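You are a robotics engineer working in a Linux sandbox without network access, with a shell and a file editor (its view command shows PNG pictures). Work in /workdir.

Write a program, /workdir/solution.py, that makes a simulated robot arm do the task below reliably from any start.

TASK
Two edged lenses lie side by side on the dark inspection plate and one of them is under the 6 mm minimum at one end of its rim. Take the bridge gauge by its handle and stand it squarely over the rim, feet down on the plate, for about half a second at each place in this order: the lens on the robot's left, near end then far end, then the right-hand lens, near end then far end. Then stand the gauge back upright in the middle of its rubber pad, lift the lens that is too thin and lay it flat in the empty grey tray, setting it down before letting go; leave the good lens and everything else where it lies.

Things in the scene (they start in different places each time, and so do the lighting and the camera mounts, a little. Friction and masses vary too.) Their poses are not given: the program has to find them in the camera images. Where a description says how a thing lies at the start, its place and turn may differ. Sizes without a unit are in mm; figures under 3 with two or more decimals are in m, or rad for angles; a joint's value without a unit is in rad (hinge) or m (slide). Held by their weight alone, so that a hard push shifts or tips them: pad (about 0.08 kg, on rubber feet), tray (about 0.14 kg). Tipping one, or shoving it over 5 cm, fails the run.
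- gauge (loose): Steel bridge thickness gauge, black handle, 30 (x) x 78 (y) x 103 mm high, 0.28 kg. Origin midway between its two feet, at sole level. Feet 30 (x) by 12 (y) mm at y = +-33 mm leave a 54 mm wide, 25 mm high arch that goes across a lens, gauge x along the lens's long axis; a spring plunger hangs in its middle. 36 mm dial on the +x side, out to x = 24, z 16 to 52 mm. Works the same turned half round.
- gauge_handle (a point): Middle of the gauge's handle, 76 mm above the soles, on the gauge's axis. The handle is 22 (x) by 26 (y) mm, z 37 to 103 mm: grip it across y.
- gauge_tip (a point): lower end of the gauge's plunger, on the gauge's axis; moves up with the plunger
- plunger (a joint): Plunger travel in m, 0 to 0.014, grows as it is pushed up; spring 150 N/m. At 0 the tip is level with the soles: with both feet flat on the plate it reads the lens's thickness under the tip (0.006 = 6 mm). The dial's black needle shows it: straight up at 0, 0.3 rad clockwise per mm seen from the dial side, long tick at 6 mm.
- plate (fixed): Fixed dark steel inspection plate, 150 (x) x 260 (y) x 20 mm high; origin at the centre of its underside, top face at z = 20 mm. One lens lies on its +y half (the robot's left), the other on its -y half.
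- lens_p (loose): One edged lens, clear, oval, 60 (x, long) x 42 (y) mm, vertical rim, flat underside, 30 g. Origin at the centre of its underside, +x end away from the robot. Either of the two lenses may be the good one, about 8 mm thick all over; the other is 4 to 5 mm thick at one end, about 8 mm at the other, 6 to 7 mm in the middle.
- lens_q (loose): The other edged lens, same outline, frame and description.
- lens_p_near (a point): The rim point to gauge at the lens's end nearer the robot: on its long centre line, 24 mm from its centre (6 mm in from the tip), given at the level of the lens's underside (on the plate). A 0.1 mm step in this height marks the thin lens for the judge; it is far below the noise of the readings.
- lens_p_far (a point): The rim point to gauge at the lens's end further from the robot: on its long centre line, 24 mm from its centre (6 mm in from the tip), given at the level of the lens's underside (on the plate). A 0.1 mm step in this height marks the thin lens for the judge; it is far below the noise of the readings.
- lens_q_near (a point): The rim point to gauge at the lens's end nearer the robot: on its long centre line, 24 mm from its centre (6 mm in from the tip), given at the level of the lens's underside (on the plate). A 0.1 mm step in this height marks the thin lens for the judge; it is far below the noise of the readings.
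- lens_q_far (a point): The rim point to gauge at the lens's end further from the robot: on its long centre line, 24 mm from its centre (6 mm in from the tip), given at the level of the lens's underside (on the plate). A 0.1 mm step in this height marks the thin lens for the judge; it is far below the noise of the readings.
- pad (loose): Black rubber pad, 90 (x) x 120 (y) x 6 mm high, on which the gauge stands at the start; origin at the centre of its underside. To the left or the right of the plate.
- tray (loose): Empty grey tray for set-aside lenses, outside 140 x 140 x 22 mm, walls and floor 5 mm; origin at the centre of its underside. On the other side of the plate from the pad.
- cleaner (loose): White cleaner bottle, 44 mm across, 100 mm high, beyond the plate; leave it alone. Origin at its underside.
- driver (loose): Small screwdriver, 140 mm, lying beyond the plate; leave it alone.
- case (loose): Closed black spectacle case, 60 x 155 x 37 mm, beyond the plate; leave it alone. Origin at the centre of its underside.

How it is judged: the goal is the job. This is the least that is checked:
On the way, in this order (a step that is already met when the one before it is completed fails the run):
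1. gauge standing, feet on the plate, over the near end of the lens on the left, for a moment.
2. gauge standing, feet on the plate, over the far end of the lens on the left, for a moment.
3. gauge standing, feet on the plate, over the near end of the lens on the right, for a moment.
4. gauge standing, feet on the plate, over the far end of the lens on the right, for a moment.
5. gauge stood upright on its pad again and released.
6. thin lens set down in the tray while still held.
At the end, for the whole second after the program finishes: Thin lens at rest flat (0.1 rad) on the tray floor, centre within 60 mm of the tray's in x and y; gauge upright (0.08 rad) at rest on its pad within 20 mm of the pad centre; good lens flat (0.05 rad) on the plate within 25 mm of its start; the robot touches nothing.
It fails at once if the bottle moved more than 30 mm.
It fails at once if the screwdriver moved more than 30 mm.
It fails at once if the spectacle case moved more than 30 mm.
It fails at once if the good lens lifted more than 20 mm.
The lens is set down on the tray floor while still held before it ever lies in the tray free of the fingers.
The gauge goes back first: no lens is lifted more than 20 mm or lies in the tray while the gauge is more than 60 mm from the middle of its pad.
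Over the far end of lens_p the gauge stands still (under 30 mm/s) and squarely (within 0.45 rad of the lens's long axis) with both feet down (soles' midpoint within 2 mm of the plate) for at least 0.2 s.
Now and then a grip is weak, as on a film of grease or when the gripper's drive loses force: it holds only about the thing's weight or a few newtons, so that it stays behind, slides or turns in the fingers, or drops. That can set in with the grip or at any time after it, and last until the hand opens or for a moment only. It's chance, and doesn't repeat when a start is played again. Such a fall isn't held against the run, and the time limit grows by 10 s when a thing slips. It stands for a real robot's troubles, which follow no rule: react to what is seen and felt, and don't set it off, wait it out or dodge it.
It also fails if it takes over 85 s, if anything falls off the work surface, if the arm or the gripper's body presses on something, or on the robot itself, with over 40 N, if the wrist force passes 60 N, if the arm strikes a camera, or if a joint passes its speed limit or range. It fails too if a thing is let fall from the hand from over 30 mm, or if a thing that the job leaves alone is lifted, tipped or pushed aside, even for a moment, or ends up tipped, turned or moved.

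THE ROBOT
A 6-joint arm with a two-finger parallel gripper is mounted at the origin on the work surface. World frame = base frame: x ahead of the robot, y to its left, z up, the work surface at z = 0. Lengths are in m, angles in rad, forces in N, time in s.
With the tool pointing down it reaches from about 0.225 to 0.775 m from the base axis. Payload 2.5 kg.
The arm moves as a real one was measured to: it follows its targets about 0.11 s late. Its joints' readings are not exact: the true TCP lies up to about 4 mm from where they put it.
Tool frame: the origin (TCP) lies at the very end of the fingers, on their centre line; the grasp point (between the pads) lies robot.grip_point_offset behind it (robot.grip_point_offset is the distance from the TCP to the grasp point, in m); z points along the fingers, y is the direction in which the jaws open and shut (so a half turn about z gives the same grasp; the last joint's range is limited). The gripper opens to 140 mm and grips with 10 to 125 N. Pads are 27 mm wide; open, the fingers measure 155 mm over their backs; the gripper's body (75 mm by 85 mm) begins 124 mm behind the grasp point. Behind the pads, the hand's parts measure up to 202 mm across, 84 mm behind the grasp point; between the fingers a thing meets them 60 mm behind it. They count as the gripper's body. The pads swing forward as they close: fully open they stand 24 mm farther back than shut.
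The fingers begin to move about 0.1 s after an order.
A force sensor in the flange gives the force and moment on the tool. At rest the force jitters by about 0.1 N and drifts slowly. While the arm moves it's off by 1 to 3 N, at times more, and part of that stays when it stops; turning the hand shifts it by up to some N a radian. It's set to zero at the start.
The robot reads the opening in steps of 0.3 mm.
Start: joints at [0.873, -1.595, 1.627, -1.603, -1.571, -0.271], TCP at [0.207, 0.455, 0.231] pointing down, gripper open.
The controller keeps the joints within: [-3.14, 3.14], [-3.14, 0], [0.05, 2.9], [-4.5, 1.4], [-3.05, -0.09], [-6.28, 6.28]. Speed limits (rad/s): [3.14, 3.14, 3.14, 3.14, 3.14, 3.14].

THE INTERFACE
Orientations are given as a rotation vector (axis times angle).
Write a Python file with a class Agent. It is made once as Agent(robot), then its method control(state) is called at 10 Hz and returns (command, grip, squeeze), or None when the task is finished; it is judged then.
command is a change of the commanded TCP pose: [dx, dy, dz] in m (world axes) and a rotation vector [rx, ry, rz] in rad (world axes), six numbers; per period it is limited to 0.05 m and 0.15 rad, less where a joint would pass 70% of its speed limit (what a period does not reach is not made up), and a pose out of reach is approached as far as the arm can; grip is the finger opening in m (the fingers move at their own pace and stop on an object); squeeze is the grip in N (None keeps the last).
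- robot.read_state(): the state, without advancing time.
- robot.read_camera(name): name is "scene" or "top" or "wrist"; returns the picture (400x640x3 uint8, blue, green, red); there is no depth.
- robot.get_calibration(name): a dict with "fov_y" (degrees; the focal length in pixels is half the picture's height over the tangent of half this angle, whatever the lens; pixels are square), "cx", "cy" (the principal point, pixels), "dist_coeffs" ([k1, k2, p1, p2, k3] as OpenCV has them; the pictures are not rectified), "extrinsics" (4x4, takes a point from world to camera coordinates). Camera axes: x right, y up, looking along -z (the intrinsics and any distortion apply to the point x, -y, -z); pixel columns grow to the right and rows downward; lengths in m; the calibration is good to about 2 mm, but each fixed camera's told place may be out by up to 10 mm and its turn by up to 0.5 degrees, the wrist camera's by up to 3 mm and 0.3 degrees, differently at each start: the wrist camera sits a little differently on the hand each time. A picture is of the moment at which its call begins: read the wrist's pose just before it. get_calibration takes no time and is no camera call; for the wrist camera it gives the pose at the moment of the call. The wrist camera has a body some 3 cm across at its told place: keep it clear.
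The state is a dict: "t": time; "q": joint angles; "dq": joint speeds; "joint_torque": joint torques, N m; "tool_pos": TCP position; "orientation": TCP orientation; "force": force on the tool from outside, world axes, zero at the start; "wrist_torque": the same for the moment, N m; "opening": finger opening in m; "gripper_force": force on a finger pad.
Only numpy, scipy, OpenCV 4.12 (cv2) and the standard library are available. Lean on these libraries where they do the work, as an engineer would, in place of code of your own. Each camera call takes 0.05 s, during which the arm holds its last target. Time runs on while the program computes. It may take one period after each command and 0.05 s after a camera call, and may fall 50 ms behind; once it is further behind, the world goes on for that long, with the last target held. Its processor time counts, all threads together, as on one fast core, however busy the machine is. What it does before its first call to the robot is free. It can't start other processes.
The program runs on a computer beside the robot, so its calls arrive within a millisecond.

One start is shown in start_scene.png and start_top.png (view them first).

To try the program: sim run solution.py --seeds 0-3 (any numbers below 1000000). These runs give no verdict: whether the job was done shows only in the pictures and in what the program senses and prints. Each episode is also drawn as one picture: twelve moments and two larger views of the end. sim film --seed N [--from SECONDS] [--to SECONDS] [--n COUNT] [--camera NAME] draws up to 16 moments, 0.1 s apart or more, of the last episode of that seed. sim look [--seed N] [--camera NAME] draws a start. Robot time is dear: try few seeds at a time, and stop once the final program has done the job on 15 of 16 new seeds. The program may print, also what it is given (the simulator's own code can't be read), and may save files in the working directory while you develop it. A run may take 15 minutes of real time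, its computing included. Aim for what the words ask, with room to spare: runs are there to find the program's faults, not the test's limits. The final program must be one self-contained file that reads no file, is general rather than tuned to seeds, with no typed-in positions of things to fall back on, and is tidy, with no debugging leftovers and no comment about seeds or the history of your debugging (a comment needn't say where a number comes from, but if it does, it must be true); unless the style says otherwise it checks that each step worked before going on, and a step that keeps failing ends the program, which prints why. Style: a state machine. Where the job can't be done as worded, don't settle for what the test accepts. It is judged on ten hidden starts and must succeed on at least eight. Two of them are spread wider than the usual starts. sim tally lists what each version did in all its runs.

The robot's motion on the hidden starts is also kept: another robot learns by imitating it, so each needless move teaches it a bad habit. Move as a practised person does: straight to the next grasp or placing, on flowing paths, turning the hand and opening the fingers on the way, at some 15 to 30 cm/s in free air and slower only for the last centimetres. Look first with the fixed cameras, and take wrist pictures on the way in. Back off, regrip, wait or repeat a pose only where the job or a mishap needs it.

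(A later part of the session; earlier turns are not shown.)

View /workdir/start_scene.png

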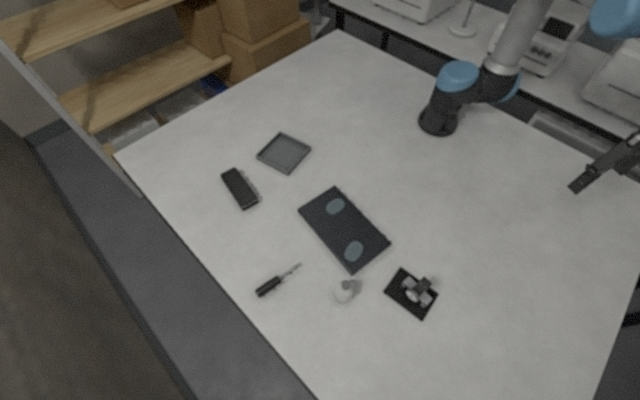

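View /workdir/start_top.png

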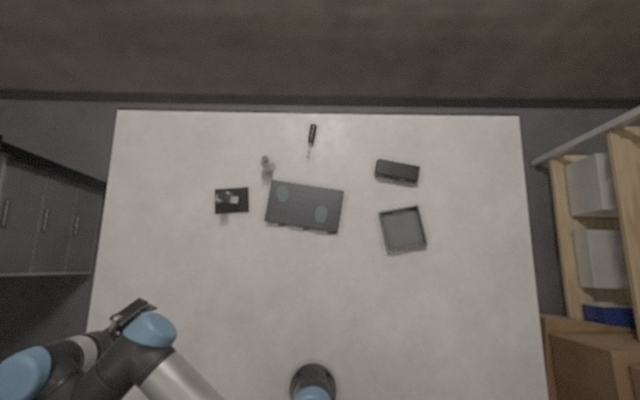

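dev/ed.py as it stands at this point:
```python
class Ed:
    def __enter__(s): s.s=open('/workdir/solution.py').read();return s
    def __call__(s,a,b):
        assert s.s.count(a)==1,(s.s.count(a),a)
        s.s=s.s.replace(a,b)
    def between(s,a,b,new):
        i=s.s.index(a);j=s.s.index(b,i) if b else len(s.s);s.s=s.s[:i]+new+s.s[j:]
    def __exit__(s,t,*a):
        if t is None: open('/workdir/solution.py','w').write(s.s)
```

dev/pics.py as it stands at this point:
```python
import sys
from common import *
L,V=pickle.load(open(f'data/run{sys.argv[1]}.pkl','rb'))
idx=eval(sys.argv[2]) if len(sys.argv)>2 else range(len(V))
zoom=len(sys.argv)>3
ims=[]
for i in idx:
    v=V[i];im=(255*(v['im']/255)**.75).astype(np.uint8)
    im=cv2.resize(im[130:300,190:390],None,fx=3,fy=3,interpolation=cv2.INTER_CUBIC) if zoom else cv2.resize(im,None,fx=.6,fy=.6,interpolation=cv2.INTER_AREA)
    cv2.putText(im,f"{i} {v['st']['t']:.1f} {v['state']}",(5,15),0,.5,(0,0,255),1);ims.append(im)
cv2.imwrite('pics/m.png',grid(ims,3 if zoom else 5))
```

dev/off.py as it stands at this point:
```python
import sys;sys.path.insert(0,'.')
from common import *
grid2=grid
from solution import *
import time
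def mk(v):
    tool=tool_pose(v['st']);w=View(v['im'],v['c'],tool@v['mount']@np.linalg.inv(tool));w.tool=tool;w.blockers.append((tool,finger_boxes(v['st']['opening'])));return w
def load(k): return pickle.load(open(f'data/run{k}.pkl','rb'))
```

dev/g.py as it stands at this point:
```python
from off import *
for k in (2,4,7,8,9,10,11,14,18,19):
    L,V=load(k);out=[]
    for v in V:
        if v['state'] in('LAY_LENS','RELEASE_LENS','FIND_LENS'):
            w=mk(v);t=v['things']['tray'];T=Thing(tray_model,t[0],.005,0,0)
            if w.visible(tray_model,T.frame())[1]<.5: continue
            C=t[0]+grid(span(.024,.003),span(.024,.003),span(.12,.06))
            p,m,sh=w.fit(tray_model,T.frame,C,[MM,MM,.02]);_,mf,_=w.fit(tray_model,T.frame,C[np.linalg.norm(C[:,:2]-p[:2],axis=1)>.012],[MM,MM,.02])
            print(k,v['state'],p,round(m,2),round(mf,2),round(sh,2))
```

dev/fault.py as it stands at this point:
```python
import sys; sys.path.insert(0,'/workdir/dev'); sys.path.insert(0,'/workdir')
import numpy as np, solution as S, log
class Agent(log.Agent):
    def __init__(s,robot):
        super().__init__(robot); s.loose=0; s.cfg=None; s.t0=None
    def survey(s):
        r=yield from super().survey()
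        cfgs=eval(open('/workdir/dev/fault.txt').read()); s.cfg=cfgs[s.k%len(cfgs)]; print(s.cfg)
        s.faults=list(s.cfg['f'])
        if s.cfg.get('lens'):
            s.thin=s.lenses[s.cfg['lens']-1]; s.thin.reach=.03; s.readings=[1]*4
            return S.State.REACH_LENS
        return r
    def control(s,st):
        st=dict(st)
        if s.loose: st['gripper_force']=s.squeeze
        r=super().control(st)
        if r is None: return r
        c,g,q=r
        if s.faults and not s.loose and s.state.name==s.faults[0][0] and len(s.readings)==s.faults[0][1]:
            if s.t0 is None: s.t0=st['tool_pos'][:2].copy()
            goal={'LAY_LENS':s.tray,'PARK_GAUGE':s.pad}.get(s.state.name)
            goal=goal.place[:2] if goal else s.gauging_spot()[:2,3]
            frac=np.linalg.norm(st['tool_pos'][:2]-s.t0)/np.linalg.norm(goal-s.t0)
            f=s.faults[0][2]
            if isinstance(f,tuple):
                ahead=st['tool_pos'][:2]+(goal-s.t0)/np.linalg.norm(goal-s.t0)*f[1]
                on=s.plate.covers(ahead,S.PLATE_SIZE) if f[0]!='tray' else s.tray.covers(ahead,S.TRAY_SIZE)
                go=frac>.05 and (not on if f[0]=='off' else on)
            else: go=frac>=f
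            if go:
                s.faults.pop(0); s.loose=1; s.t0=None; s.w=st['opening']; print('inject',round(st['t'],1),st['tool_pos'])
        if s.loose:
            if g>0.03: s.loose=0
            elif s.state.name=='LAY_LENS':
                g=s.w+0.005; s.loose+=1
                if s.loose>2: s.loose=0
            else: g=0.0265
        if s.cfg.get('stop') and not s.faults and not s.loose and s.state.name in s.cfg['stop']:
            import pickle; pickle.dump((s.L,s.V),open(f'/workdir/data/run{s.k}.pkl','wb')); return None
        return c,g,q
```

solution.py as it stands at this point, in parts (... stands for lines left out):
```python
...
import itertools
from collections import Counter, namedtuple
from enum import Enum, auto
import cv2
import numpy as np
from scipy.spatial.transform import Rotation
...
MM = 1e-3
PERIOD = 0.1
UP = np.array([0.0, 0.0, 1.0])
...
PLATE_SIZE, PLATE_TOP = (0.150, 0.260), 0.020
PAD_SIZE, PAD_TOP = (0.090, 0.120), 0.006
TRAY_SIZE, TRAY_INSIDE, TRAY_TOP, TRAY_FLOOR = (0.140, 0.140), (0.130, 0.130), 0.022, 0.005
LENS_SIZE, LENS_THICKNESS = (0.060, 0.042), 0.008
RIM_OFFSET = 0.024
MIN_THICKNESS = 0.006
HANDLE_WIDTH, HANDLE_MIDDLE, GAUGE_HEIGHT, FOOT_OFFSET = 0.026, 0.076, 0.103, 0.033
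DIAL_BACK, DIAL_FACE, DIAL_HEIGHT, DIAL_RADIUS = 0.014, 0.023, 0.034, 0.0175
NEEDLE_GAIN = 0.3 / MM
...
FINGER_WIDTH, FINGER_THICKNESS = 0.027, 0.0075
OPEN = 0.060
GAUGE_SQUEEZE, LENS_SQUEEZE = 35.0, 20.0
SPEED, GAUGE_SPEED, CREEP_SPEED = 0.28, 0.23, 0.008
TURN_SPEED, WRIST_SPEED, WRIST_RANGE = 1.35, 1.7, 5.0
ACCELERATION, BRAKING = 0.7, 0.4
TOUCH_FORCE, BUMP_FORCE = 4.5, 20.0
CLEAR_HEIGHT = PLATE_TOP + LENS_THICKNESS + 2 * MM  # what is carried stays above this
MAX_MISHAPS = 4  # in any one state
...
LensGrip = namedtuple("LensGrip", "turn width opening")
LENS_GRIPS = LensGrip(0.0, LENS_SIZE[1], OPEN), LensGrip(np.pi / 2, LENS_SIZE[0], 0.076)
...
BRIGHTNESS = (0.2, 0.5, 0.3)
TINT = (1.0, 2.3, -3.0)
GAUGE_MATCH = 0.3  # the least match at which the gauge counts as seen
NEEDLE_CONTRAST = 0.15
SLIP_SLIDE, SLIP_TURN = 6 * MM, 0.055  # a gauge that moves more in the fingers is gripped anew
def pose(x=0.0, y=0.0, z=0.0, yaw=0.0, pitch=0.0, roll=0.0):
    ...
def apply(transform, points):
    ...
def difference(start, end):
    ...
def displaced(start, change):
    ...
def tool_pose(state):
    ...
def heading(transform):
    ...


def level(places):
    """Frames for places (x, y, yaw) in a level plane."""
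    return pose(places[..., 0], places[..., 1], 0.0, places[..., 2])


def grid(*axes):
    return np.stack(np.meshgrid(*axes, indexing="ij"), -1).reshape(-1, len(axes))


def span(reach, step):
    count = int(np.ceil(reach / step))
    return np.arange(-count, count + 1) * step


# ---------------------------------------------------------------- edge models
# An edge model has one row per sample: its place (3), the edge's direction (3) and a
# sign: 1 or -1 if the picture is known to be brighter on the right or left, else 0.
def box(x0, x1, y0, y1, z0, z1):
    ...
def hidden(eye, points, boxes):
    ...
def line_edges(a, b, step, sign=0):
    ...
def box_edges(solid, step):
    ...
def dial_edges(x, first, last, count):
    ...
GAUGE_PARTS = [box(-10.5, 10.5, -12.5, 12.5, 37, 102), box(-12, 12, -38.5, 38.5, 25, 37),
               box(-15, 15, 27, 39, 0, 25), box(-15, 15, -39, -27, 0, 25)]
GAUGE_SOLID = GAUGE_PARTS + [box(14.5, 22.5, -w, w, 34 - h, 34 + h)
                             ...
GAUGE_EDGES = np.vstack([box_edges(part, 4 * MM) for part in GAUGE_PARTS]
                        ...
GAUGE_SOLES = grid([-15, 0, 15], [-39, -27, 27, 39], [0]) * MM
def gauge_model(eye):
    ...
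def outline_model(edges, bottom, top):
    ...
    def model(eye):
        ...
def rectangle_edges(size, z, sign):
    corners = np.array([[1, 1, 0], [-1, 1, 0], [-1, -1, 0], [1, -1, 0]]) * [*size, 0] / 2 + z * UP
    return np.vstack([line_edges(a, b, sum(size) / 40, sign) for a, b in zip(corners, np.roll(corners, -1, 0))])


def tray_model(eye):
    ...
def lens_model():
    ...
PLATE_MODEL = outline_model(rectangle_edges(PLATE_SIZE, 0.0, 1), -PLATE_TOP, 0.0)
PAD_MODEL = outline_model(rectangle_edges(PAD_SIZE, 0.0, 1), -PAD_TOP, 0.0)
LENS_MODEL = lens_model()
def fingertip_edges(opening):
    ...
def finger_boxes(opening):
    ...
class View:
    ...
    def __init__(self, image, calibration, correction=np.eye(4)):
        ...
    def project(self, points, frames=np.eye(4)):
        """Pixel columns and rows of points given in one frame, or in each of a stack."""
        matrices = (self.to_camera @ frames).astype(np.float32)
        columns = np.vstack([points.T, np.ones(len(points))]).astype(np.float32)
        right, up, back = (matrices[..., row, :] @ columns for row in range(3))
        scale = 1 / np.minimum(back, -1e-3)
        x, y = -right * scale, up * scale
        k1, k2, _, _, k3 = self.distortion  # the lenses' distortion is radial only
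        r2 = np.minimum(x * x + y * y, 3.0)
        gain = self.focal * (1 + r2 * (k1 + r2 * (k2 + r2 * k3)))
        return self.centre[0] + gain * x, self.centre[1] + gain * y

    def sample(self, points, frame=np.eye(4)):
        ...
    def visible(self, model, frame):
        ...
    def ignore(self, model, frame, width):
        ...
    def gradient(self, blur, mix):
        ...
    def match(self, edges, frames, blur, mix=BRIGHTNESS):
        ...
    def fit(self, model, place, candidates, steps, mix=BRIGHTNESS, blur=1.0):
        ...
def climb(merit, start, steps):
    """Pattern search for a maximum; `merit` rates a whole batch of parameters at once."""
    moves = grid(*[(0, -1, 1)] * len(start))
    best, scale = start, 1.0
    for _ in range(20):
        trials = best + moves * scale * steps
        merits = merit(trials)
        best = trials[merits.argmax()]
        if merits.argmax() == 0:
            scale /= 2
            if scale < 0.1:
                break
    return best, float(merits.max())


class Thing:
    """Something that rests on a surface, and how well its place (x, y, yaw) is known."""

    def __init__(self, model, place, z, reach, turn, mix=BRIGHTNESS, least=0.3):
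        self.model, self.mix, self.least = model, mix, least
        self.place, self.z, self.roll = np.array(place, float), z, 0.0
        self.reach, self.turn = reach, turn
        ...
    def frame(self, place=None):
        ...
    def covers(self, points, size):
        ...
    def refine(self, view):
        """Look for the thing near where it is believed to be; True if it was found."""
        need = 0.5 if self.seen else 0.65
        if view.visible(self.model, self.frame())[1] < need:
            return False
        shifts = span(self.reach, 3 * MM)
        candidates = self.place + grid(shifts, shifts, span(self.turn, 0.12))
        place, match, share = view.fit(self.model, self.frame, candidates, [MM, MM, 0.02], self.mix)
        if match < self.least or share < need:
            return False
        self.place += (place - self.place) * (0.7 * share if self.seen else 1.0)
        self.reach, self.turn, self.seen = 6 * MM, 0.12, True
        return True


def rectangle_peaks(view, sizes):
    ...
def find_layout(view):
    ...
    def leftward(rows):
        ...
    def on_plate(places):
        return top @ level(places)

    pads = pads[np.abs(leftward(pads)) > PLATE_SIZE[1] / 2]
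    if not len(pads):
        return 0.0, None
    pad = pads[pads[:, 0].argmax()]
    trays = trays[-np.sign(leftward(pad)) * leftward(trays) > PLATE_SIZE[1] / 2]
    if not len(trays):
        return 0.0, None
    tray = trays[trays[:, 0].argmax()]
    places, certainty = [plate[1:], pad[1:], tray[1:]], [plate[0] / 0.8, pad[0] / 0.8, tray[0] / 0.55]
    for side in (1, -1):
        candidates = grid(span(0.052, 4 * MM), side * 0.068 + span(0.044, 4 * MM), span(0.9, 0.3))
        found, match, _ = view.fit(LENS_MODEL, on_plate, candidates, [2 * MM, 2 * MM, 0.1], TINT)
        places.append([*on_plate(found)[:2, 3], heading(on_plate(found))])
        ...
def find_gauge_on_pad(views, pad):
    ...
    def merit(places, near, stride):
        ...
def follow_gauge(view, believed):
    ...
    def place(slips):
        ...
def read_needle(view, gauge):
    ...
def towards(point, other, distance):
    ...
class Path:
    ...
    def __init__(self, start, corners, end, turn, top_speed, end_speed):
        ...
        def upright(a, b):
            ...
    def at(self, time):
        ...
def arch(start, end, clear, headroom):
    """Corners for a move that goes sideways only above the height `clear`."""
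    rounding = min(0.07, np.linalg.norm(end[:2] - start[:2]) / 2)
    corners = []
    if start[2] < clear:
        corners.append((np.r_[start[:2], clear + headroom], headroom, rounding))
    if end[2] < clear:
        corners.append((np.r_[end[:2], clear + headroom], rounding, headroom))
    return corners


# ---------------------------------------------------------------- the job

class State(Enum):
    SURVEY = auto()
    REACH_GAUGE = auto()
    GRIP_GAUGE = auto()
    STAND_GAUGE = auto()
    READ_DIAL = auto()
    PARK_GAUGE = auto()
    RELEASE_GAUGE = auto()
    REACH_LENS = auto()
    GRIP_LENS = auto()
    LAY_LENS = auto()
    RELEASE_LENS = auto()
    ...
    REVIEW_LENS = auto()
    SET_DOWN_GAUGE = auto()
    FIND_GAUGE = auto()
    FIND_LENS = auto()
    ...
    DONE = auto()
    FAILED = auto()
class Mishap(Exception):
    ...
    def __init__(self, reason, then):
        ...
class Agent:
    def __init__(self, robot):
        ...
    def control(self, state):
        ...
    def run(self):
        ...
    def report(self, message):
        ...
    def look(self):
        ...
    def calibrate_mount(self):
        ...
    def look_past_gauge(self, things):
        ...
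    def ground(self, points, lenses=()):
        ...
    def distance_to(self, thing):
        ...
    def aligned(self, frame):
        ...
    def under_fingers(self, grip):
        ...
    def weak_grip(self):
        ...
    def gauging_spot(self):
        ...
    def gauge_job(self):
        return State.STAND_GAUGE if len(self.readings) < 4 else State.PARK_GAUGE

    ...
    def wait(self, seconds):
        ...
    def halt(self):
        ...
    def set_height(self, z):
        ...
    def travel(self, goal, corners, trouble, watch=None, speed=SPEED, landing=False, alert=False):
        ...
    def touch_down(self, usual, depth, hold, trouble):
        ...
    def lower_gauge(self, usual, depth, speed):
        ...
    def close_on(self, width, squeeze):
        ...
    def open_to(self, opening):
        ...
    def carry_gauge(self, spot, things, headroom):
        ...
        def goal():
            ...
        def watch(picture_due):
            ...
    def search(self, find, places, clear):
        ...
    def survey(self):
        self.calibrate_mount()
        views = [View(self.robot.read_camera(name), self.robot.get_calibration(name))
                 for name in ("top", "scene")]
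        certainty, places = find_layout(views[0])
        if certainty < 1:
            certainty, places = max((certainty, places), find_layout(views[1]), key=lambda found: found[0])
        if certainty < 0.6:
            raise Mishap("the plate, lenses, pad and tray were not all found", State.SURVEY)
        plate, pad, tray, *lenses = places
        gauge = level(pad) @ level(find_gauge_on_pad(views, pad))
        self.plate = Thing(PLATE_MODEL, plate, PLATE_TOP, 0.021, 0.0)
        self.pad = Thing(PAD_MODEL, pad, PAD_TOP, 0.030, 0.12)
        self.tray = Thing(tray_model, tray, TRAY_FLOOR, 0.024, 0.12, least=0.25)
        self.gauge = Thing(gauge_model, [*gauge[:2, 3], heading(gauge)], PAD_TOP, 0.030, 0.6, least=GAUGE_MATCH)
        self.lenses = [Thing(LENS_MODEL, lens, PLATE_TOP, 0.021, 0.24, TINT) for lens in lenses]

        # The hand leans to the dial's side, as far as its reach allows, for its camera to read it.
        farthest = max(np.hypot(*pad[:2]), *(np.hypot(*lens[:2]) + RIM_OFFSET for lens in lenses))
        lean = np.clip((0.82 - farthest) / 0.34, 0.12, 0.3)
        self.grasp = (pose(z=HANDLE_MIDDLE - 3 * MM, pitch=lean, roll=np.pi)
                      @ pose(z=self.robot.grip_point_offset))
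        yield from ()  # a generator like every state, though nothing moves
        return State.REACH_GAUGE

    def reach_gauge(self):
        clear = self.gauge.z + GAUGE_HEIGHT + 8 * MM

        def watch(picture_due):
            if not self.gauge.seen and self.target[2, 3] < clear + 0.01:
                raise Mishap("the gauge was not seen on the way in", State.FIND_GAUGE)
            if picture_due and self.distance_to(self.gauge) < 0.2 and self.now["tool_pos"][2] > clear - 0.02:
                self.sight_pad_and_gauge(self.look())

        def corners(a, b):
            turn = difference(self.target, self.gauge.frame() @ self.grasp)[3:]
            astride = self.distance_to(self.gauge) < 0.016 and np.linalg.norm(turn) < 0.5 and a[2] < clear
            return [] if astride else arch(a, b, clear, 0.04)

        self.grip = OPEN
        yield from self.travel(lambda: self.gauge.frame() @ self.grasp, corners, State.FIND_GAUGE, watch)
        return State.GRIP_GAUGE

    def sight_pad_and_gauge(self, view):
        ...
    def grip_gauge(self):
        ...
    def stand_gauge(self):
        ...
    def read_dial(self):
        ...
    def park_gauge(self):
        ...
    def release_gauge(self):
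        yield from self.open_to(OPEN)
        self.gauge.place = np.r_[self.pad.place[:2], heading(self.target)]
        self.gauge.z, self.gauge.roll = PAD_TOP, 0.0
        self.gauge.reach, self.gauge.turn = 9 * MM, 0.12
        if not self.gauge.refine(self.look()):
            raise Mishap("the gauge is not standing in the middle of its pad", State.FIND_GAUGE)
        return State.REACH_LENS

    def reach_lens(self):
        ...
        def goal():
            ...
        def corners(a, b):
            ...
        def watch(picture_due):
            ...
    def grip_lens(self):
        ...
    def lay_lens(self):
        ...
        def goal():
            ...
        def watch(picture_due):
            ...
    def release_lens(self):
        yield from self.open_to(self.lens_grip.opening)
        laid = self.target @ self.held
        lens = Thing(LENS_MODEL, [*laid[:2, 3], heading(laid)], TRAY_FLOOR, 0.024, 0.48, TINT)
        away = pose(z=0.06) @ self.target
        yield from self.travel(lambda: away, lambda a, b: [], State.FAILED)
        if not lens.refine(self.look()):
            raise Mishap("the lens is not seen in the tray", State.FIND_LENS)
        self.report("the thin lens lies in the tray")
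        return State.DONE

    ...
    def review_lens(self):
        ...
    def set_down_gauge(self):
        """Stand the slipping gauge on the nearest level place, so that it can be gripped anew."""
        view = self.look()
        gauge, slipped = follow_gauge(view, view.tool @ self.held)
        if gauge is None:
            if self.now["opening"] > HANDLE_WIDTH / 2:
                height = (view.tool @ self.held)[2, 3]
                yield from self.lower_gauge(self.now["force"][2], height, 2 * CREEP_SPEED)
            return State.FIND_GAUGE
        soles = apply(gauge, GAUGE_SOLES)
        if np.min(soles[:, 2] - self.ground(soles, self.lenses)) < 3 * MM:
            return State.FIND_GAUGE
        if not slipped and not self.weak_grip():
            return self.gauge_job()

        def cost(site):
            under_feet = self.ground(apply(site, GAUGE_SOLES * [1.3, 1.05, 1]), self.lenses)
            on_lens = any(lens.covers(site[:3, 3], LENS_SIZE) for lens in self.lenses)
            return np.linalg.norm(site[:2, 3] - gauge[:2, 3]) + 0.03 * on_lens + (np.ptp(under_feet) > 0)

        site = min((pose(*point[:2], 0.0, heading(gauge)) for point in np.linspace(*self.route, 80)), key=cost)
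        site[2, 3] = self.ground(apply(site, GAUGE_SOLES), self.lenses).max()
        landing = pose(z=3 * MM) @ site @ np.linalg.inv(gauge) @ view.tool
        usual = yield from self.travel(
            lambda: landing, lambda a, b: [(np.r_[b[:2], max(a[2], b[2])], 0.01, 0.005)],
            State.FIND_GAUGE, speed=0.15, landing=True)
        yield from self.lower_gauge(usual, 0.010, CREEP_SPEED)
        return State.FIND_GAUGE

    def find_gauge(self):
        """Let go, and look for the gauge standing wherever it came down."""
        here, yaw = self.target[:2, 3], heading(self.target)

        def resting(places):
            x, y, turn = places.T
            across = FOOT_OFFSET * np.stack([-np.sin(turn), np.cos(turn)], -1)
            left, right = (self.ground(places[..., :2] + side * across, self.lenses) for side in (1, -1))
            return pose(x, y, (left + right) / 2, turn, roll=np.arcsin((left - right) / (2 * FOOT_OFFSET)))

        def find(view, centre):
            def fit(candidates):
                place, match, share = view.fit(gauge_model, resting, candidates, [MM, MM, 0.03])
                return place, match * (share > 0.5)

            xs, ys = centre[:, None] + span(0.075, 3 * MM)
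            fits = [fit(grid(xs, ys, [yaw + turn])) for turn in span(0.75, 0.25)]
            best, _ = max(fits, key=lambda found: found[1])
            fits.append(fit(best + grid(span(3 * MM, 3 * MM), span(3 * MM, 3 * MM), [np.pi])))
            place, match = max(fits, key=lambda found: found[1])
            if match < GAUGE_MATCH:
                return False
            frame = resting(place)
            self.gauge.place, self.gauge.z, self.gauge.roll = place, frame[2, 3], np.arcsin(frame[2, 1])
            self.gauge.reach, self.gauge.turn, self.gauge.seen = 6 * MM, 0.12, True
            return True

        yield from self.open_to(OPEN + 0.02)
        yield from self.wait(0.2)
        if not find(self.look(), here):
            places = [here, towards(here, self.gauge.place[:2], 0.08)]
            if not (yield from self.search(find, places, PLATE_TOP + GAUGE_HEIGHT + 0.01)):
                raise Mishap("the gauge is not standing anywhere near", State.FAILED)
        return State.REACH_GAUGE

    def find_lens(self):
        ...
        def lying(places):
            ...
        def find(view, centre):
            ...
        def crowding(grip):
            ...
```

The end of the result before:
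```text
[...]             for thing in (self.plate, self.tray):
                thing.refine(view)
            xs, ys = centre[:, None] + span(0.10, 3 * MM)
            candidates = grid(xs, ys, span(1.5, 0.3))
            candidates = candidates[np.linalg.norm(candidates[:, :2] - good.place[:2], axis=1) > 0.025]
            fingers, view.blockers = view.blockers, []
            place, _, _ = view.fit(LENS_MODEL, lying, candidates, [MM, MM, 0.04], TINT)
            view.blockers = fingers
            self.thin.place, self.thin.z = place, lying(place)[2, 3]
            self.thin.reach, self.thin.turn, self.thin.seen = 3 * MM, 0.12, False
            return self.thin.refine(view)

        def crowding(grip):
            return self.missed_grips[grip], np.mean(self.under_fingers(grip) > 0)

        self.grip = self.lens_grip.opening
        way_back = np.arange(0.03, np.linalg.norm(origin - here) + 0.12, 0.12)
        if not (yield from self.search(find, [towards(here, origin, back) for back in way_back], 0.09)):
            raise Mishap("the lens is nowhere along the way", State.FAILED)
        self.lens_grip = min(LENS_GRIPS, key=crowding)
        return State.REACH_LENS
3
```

```bash
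cd /workdir; cat > dev/edit.py <<'E'
from ed import Ed
with Ed() as rep:
    rep("# the lenses' distortion is radial only","# the cameras' distortion is radial only")
    rep('''        self.place += (place - self.place) * (0.7 * share if self.seen else 1.0)
''','''        unmoved = self.seen and np.linalg.norm((place - self.place)[:2]) < 3 * MM
        self.place += (place - self.place) * (0.7 * share if unmoved else 1.0)
''')
    rep('''        yield from self.open_to(OPEN + 0.02)
''','''        for thing in (self.pad, *self.lenses):  # the gauge may have pushed them
            thing.reach, thing.turn = max(thing.reach, 0.021), 0.36
        yield from self.open_to(OPEN + 0.02)
''')
    rep('''    return np.vstack([line_edges(a, b, sum(size) / 40, sign) for a, b in zip(corners, np.roll(corners, -1, 0))])''',
'''    sides = zip(corners, np.roll(corners, -1, 0))
    return np.vstack([line_edges(a, b, sum(size) / 40, sign) for a, b in sides])''')
    rep('''[*gauge[:2, 3], heading(gauge)], PAD_TOP, 0.030, 0.6, least=GAUGE_MATCH)''','''place_of(gauge), PAD_TOP, 0.030, 0.6, least=GAUGE_MATCH)''')
    rep("[*laid[:2, 3], heading(laid)]","place_of(self.target @ self.held)")
    rep("        laid = self.target @ self.held\n","")
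    rep("places.append([*on_plate(found)[:2, 3], heading(on_plate(found))])","places.append(place_of(on_plate(found)))")
    rep("        self.gauge.place = np.r_[self.pad.place[:2], heading(self.target)]\n","        self.gauge.place = place_of(self.pad.frame() @ self.facing)\n")
    rep('''def grid(*axes):
''','''def place_of(frame):
    return np.r_[frame[:2, 3], heading(frame)]


def grid(*axes):
    """Every combination of the axes' values, one to a row."""
''')
    rep('''def span(reach, step):
''','''def span(reach, step):
    """Evenly spaced values from -reach to reach, zero among them."""
''')
    rep('''    """Something that rests on a surface, and how well its place (x, y, yaw) is known."""''','''    """Something that rests at height z. Its place (x, y, yaw) is known to within the distance
    `reach` and the angle `turn`; it counts as seen when its model matches by `least`."""''')
    rep('''        site = min((pose(*point[:2], 0.0, heading(gauge)) for point in np.linspace(*self.route, 80)), key=cost)
''','''        sites = [pose(*point[:2], 0.0, heading(gauge)) for point in np.linspace(*self.route, 80)]
        site = min(sites, key=cost)
''')
s=open('/workdir/dev/fault.py').read()
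s=s.replace("        if s.cfg.get('lens'):","""        if s.cfg.get('flip'): s.gauge.place[2]+=np.pi
        if s.cfg.get('off'):
            l=s.lenses[0]; orig=l.refine
            def bad(v):
                if s.state.name!='STAND_GAUGE' or s.cfg['off']==2:
                    s.cfg['off']=2; return orig(v)
                r=orig(v); l.place[0]-=0.006*r; l.seen=False; l.reach=.021; return r
            l.refine=bad
        if s.cfg.get('lens'):
            rough=s.plate.place""")
open('/workdir/dev/fault.py','w').write(s)
E
python3 dev/edit.py; awk 'length>110' solution.py; cat > dev/fault.txt <<'E'
[dict(f=[],flip=1,stop=['READ_DIAL']),dict(f=[],off=1,stop=['PARK_GAUGE']),
 dict(f=[('LAY_LENS',4,('tray',.07))],lens=2),dict(f=[('LAY_LENS',4,('tray',-.005))],lens=1)]
E
python3 -m py_compile dev/fault.py solution.py && sim run dev/fault.py --seeds 16,20-22
```

```text
seed 16: ran (8.83 s, 0.43 s of it while the program computed)
  peaks (forces smoothed over 0.04 s; joint_speed as a share of its limit): {'wrist_N': 7.73, 'joint_speed': 0.49}
  printed:
    log 20
    {'f': [], 'flip': 1, 'stop': ['READ_DIAL']}
      7.5 s  READ_DIAL: left lens, near end: 4.5 mm
seed 20: ran (16.67 s, 0.27 s of it while the program computed)
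  peaks (forces smoothed over 0.04 s; joint_speed as a share of its limit): {'wrist_N': 16.0, 'joint_speed': 0.21}
  printed:
    log 21
    {'f': [], 'off': 1, 'stop': ['PARK_GAUGE']}
      6.3 s  READ_DIAL: the gauge does not stand squarely over the rim
      8.9 s  READ_DIAL: left lens, near end: 7.7 mm
     10.8 s  READ_DIAL: left lens, far end: 7.9 mm
     13.3 s  READ_DIAL: right lens, near end: 7.3 mm
     15.2 s  READ_DIAL: right lens, far end: 4.0 mm
seed 21: ran (13.92 s, 0.47 s of it while the program computed)
  peaks (forces smoothed over 0.04 s; joint_speed as a share of its limit): {'wrist_N': 18.2, 'joint_speed': 0.36}
  printed:
    log 23
    {'f': [('LAY_LENS', 4, ('tray', -0.005))], 'lens': 1}
    inject 5.6 [0.5694 0.3087 0.043 ]
      6.0 s  LAY_LENS: the lens has left the fingers
     12.6 s  RELEASE_LENS: the thin lens lies in the tray
seed 22: ran (16.28 s, 0.48 s of it while the program computed)
  peaks (forces smoothed over 0.04 s; joint_speed as a share of its limit): {'wrist_N': 23.06, 'joint_speed': 0.44}
  printed:
    log 22
    {'f': [('LAY_LENS', 4, ('tray', 0.07))], 'lens': 2}
    inject 6.5 [0.5279 0.2051 0.0431]
      7.0 s  LAY_LENS: the lens has left the fingers
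     14.9 s  RELEASE_LENS: the thin lens lies in the tray
seed 16 drawn, picture: /workdir/pics/film_46_16.png
seed 20 drawn, picture: /workdir/pics/film_46_20.png
seed 21 drawn, picture: /workdir/pics/film_46_21.png
seed 22 drawn, picture: /workdir/pics/film_46_22.png
4 run
```

```bash
cd /workdir; python3 dev/pics.py 20 "[3,4,5,6,len(V)-2,len(V)-1]" z; cat > dev/g.py <<'E'
from off import *
for k in range(1,24):
    try: L,V=load(k)
    except Exception: continue
    for i,v in enumerate(V):
        if v['state']=='GRIP_GAUGE' and V[i+1]['held'] is not None:
            w=mk(v);g=w.tool@V[i+1]['held'];m=lambda F:w.match(w.visible(gauge_model,F)[0],F[None],1.)[0].round(2)
            face=w.sample(grid([DIAL_FACE],span(.012,.002),DIAL_HEIGHT+span(.008,.002))[None],g)
            print(k,i,round(heading(g),2),m(g),m(g@pose(yaw=np.pi)),np.round(np.array(read_needle(w,g))*[1e3,1],2),np.percentile(face,[25,50,75])/w.image.mean())
E
python3 dev/g.py
```

View /workdir/pics/m.png

```text
1 11 0.15 0.47 0.35 [0.   0.55] [0.89   0.9143 0.9336]
2 6 0.27 0.47 0.35 [0.   0.49] [0.8105 0.846  0.857 ]
3 4 -0.34 0.33 0.5 [2.13 0.69] [0.0801 0.1475 0.2553]
3 8 -0.34 0.32 0.46 [1.67 0.75] [0.0862 0.1568 0.2699]
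4 6 -0.15 0.49 0.37 [0.   0.56] [0.7514 0.772  0.7902]
5 4 0.03 0.45 0.3 [0.   0.54] [0.8774 0.904  0.925 ]
5 9 0.04 0.42 0.26 [0.13 0.51] [0.8672 0.902  0.9163]
6 5 0.09 0.47 0.36 [-0.13  0.55] [1.2356 1.2508 1.2639]
7 5 -0.39 0.45 0.32 [0.07 0.48] [0.8172 0.8359 0.8616]
8 6 2.8 0.45 0.33 [0.07 0.45] [0.8692 0.8876 0.9181]
9 4 -0.2 0.49 0.37 [0.  0.5] [0.8174 0.8492 0.8743]
10 6 -2.7 0.39 0.26 [-0.2  0.5] [0.7906 0.8302 0.8563]
11 5 0.03 0.47 0.32 [-0.07  0.51] [0.83   0.8552 0.8685]
12 5 0.0 0.41 0.28 [0.13 0.55] [0.8973 0.911  0.9282]
12 11 -0.01 0.43 0.35 [0.07 0.36] [1.2389 1.2603 1.2729]
12 23 -0.27 0.4 0.33 [7.73 0.43] [0.8965 0.9441 0.9681]
13 5 -0.07 0.44 0.33 [-0.07  0.48] [1.1561 1.1868 1.2058]
13 14 0.0 0.35 0.34 [-0.2   0.45] [1.2916 1.3141 1.3328]
13 18 0.03 0.36 0.35 [-0.07  0.46] [1.2847 1.3142 1.3284]
13 28 0.04 0.44 0.31 [7.73 0.37] [1.3545 1.3899 1.4057]
16 4 0.36 0.51 0.38 [0.   0.49] [0.8148 0.852  0.8857]
16 13 0.25 0.47 0.42 [-0.2   0.46] [0.966  0.9862 0.9991]
17 5 0.25 0.46 0.34 [0.07 0.49] [0.8455 0.8664 0.8818]
17 13 0.05 0.46 0.34 [-0.07  0.55] [0.8811 0.9051 0.9231]
18 4 0.1 0.41 0.3 [-0.27  0.47] [0.8227 0.8605 0.9065]
18 27 -0.11 0.43 0.35 [-0.07  0.29] [1.1367 1.1645 1.1891]
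20 7 3.07 0.34 0.46 [-1.27  0.17] [0.1861 0.1979 0.2145]
21 5 0.29 0.45 0.3 [0.   0.53] [0.8704 0.8995 0.9171]
```

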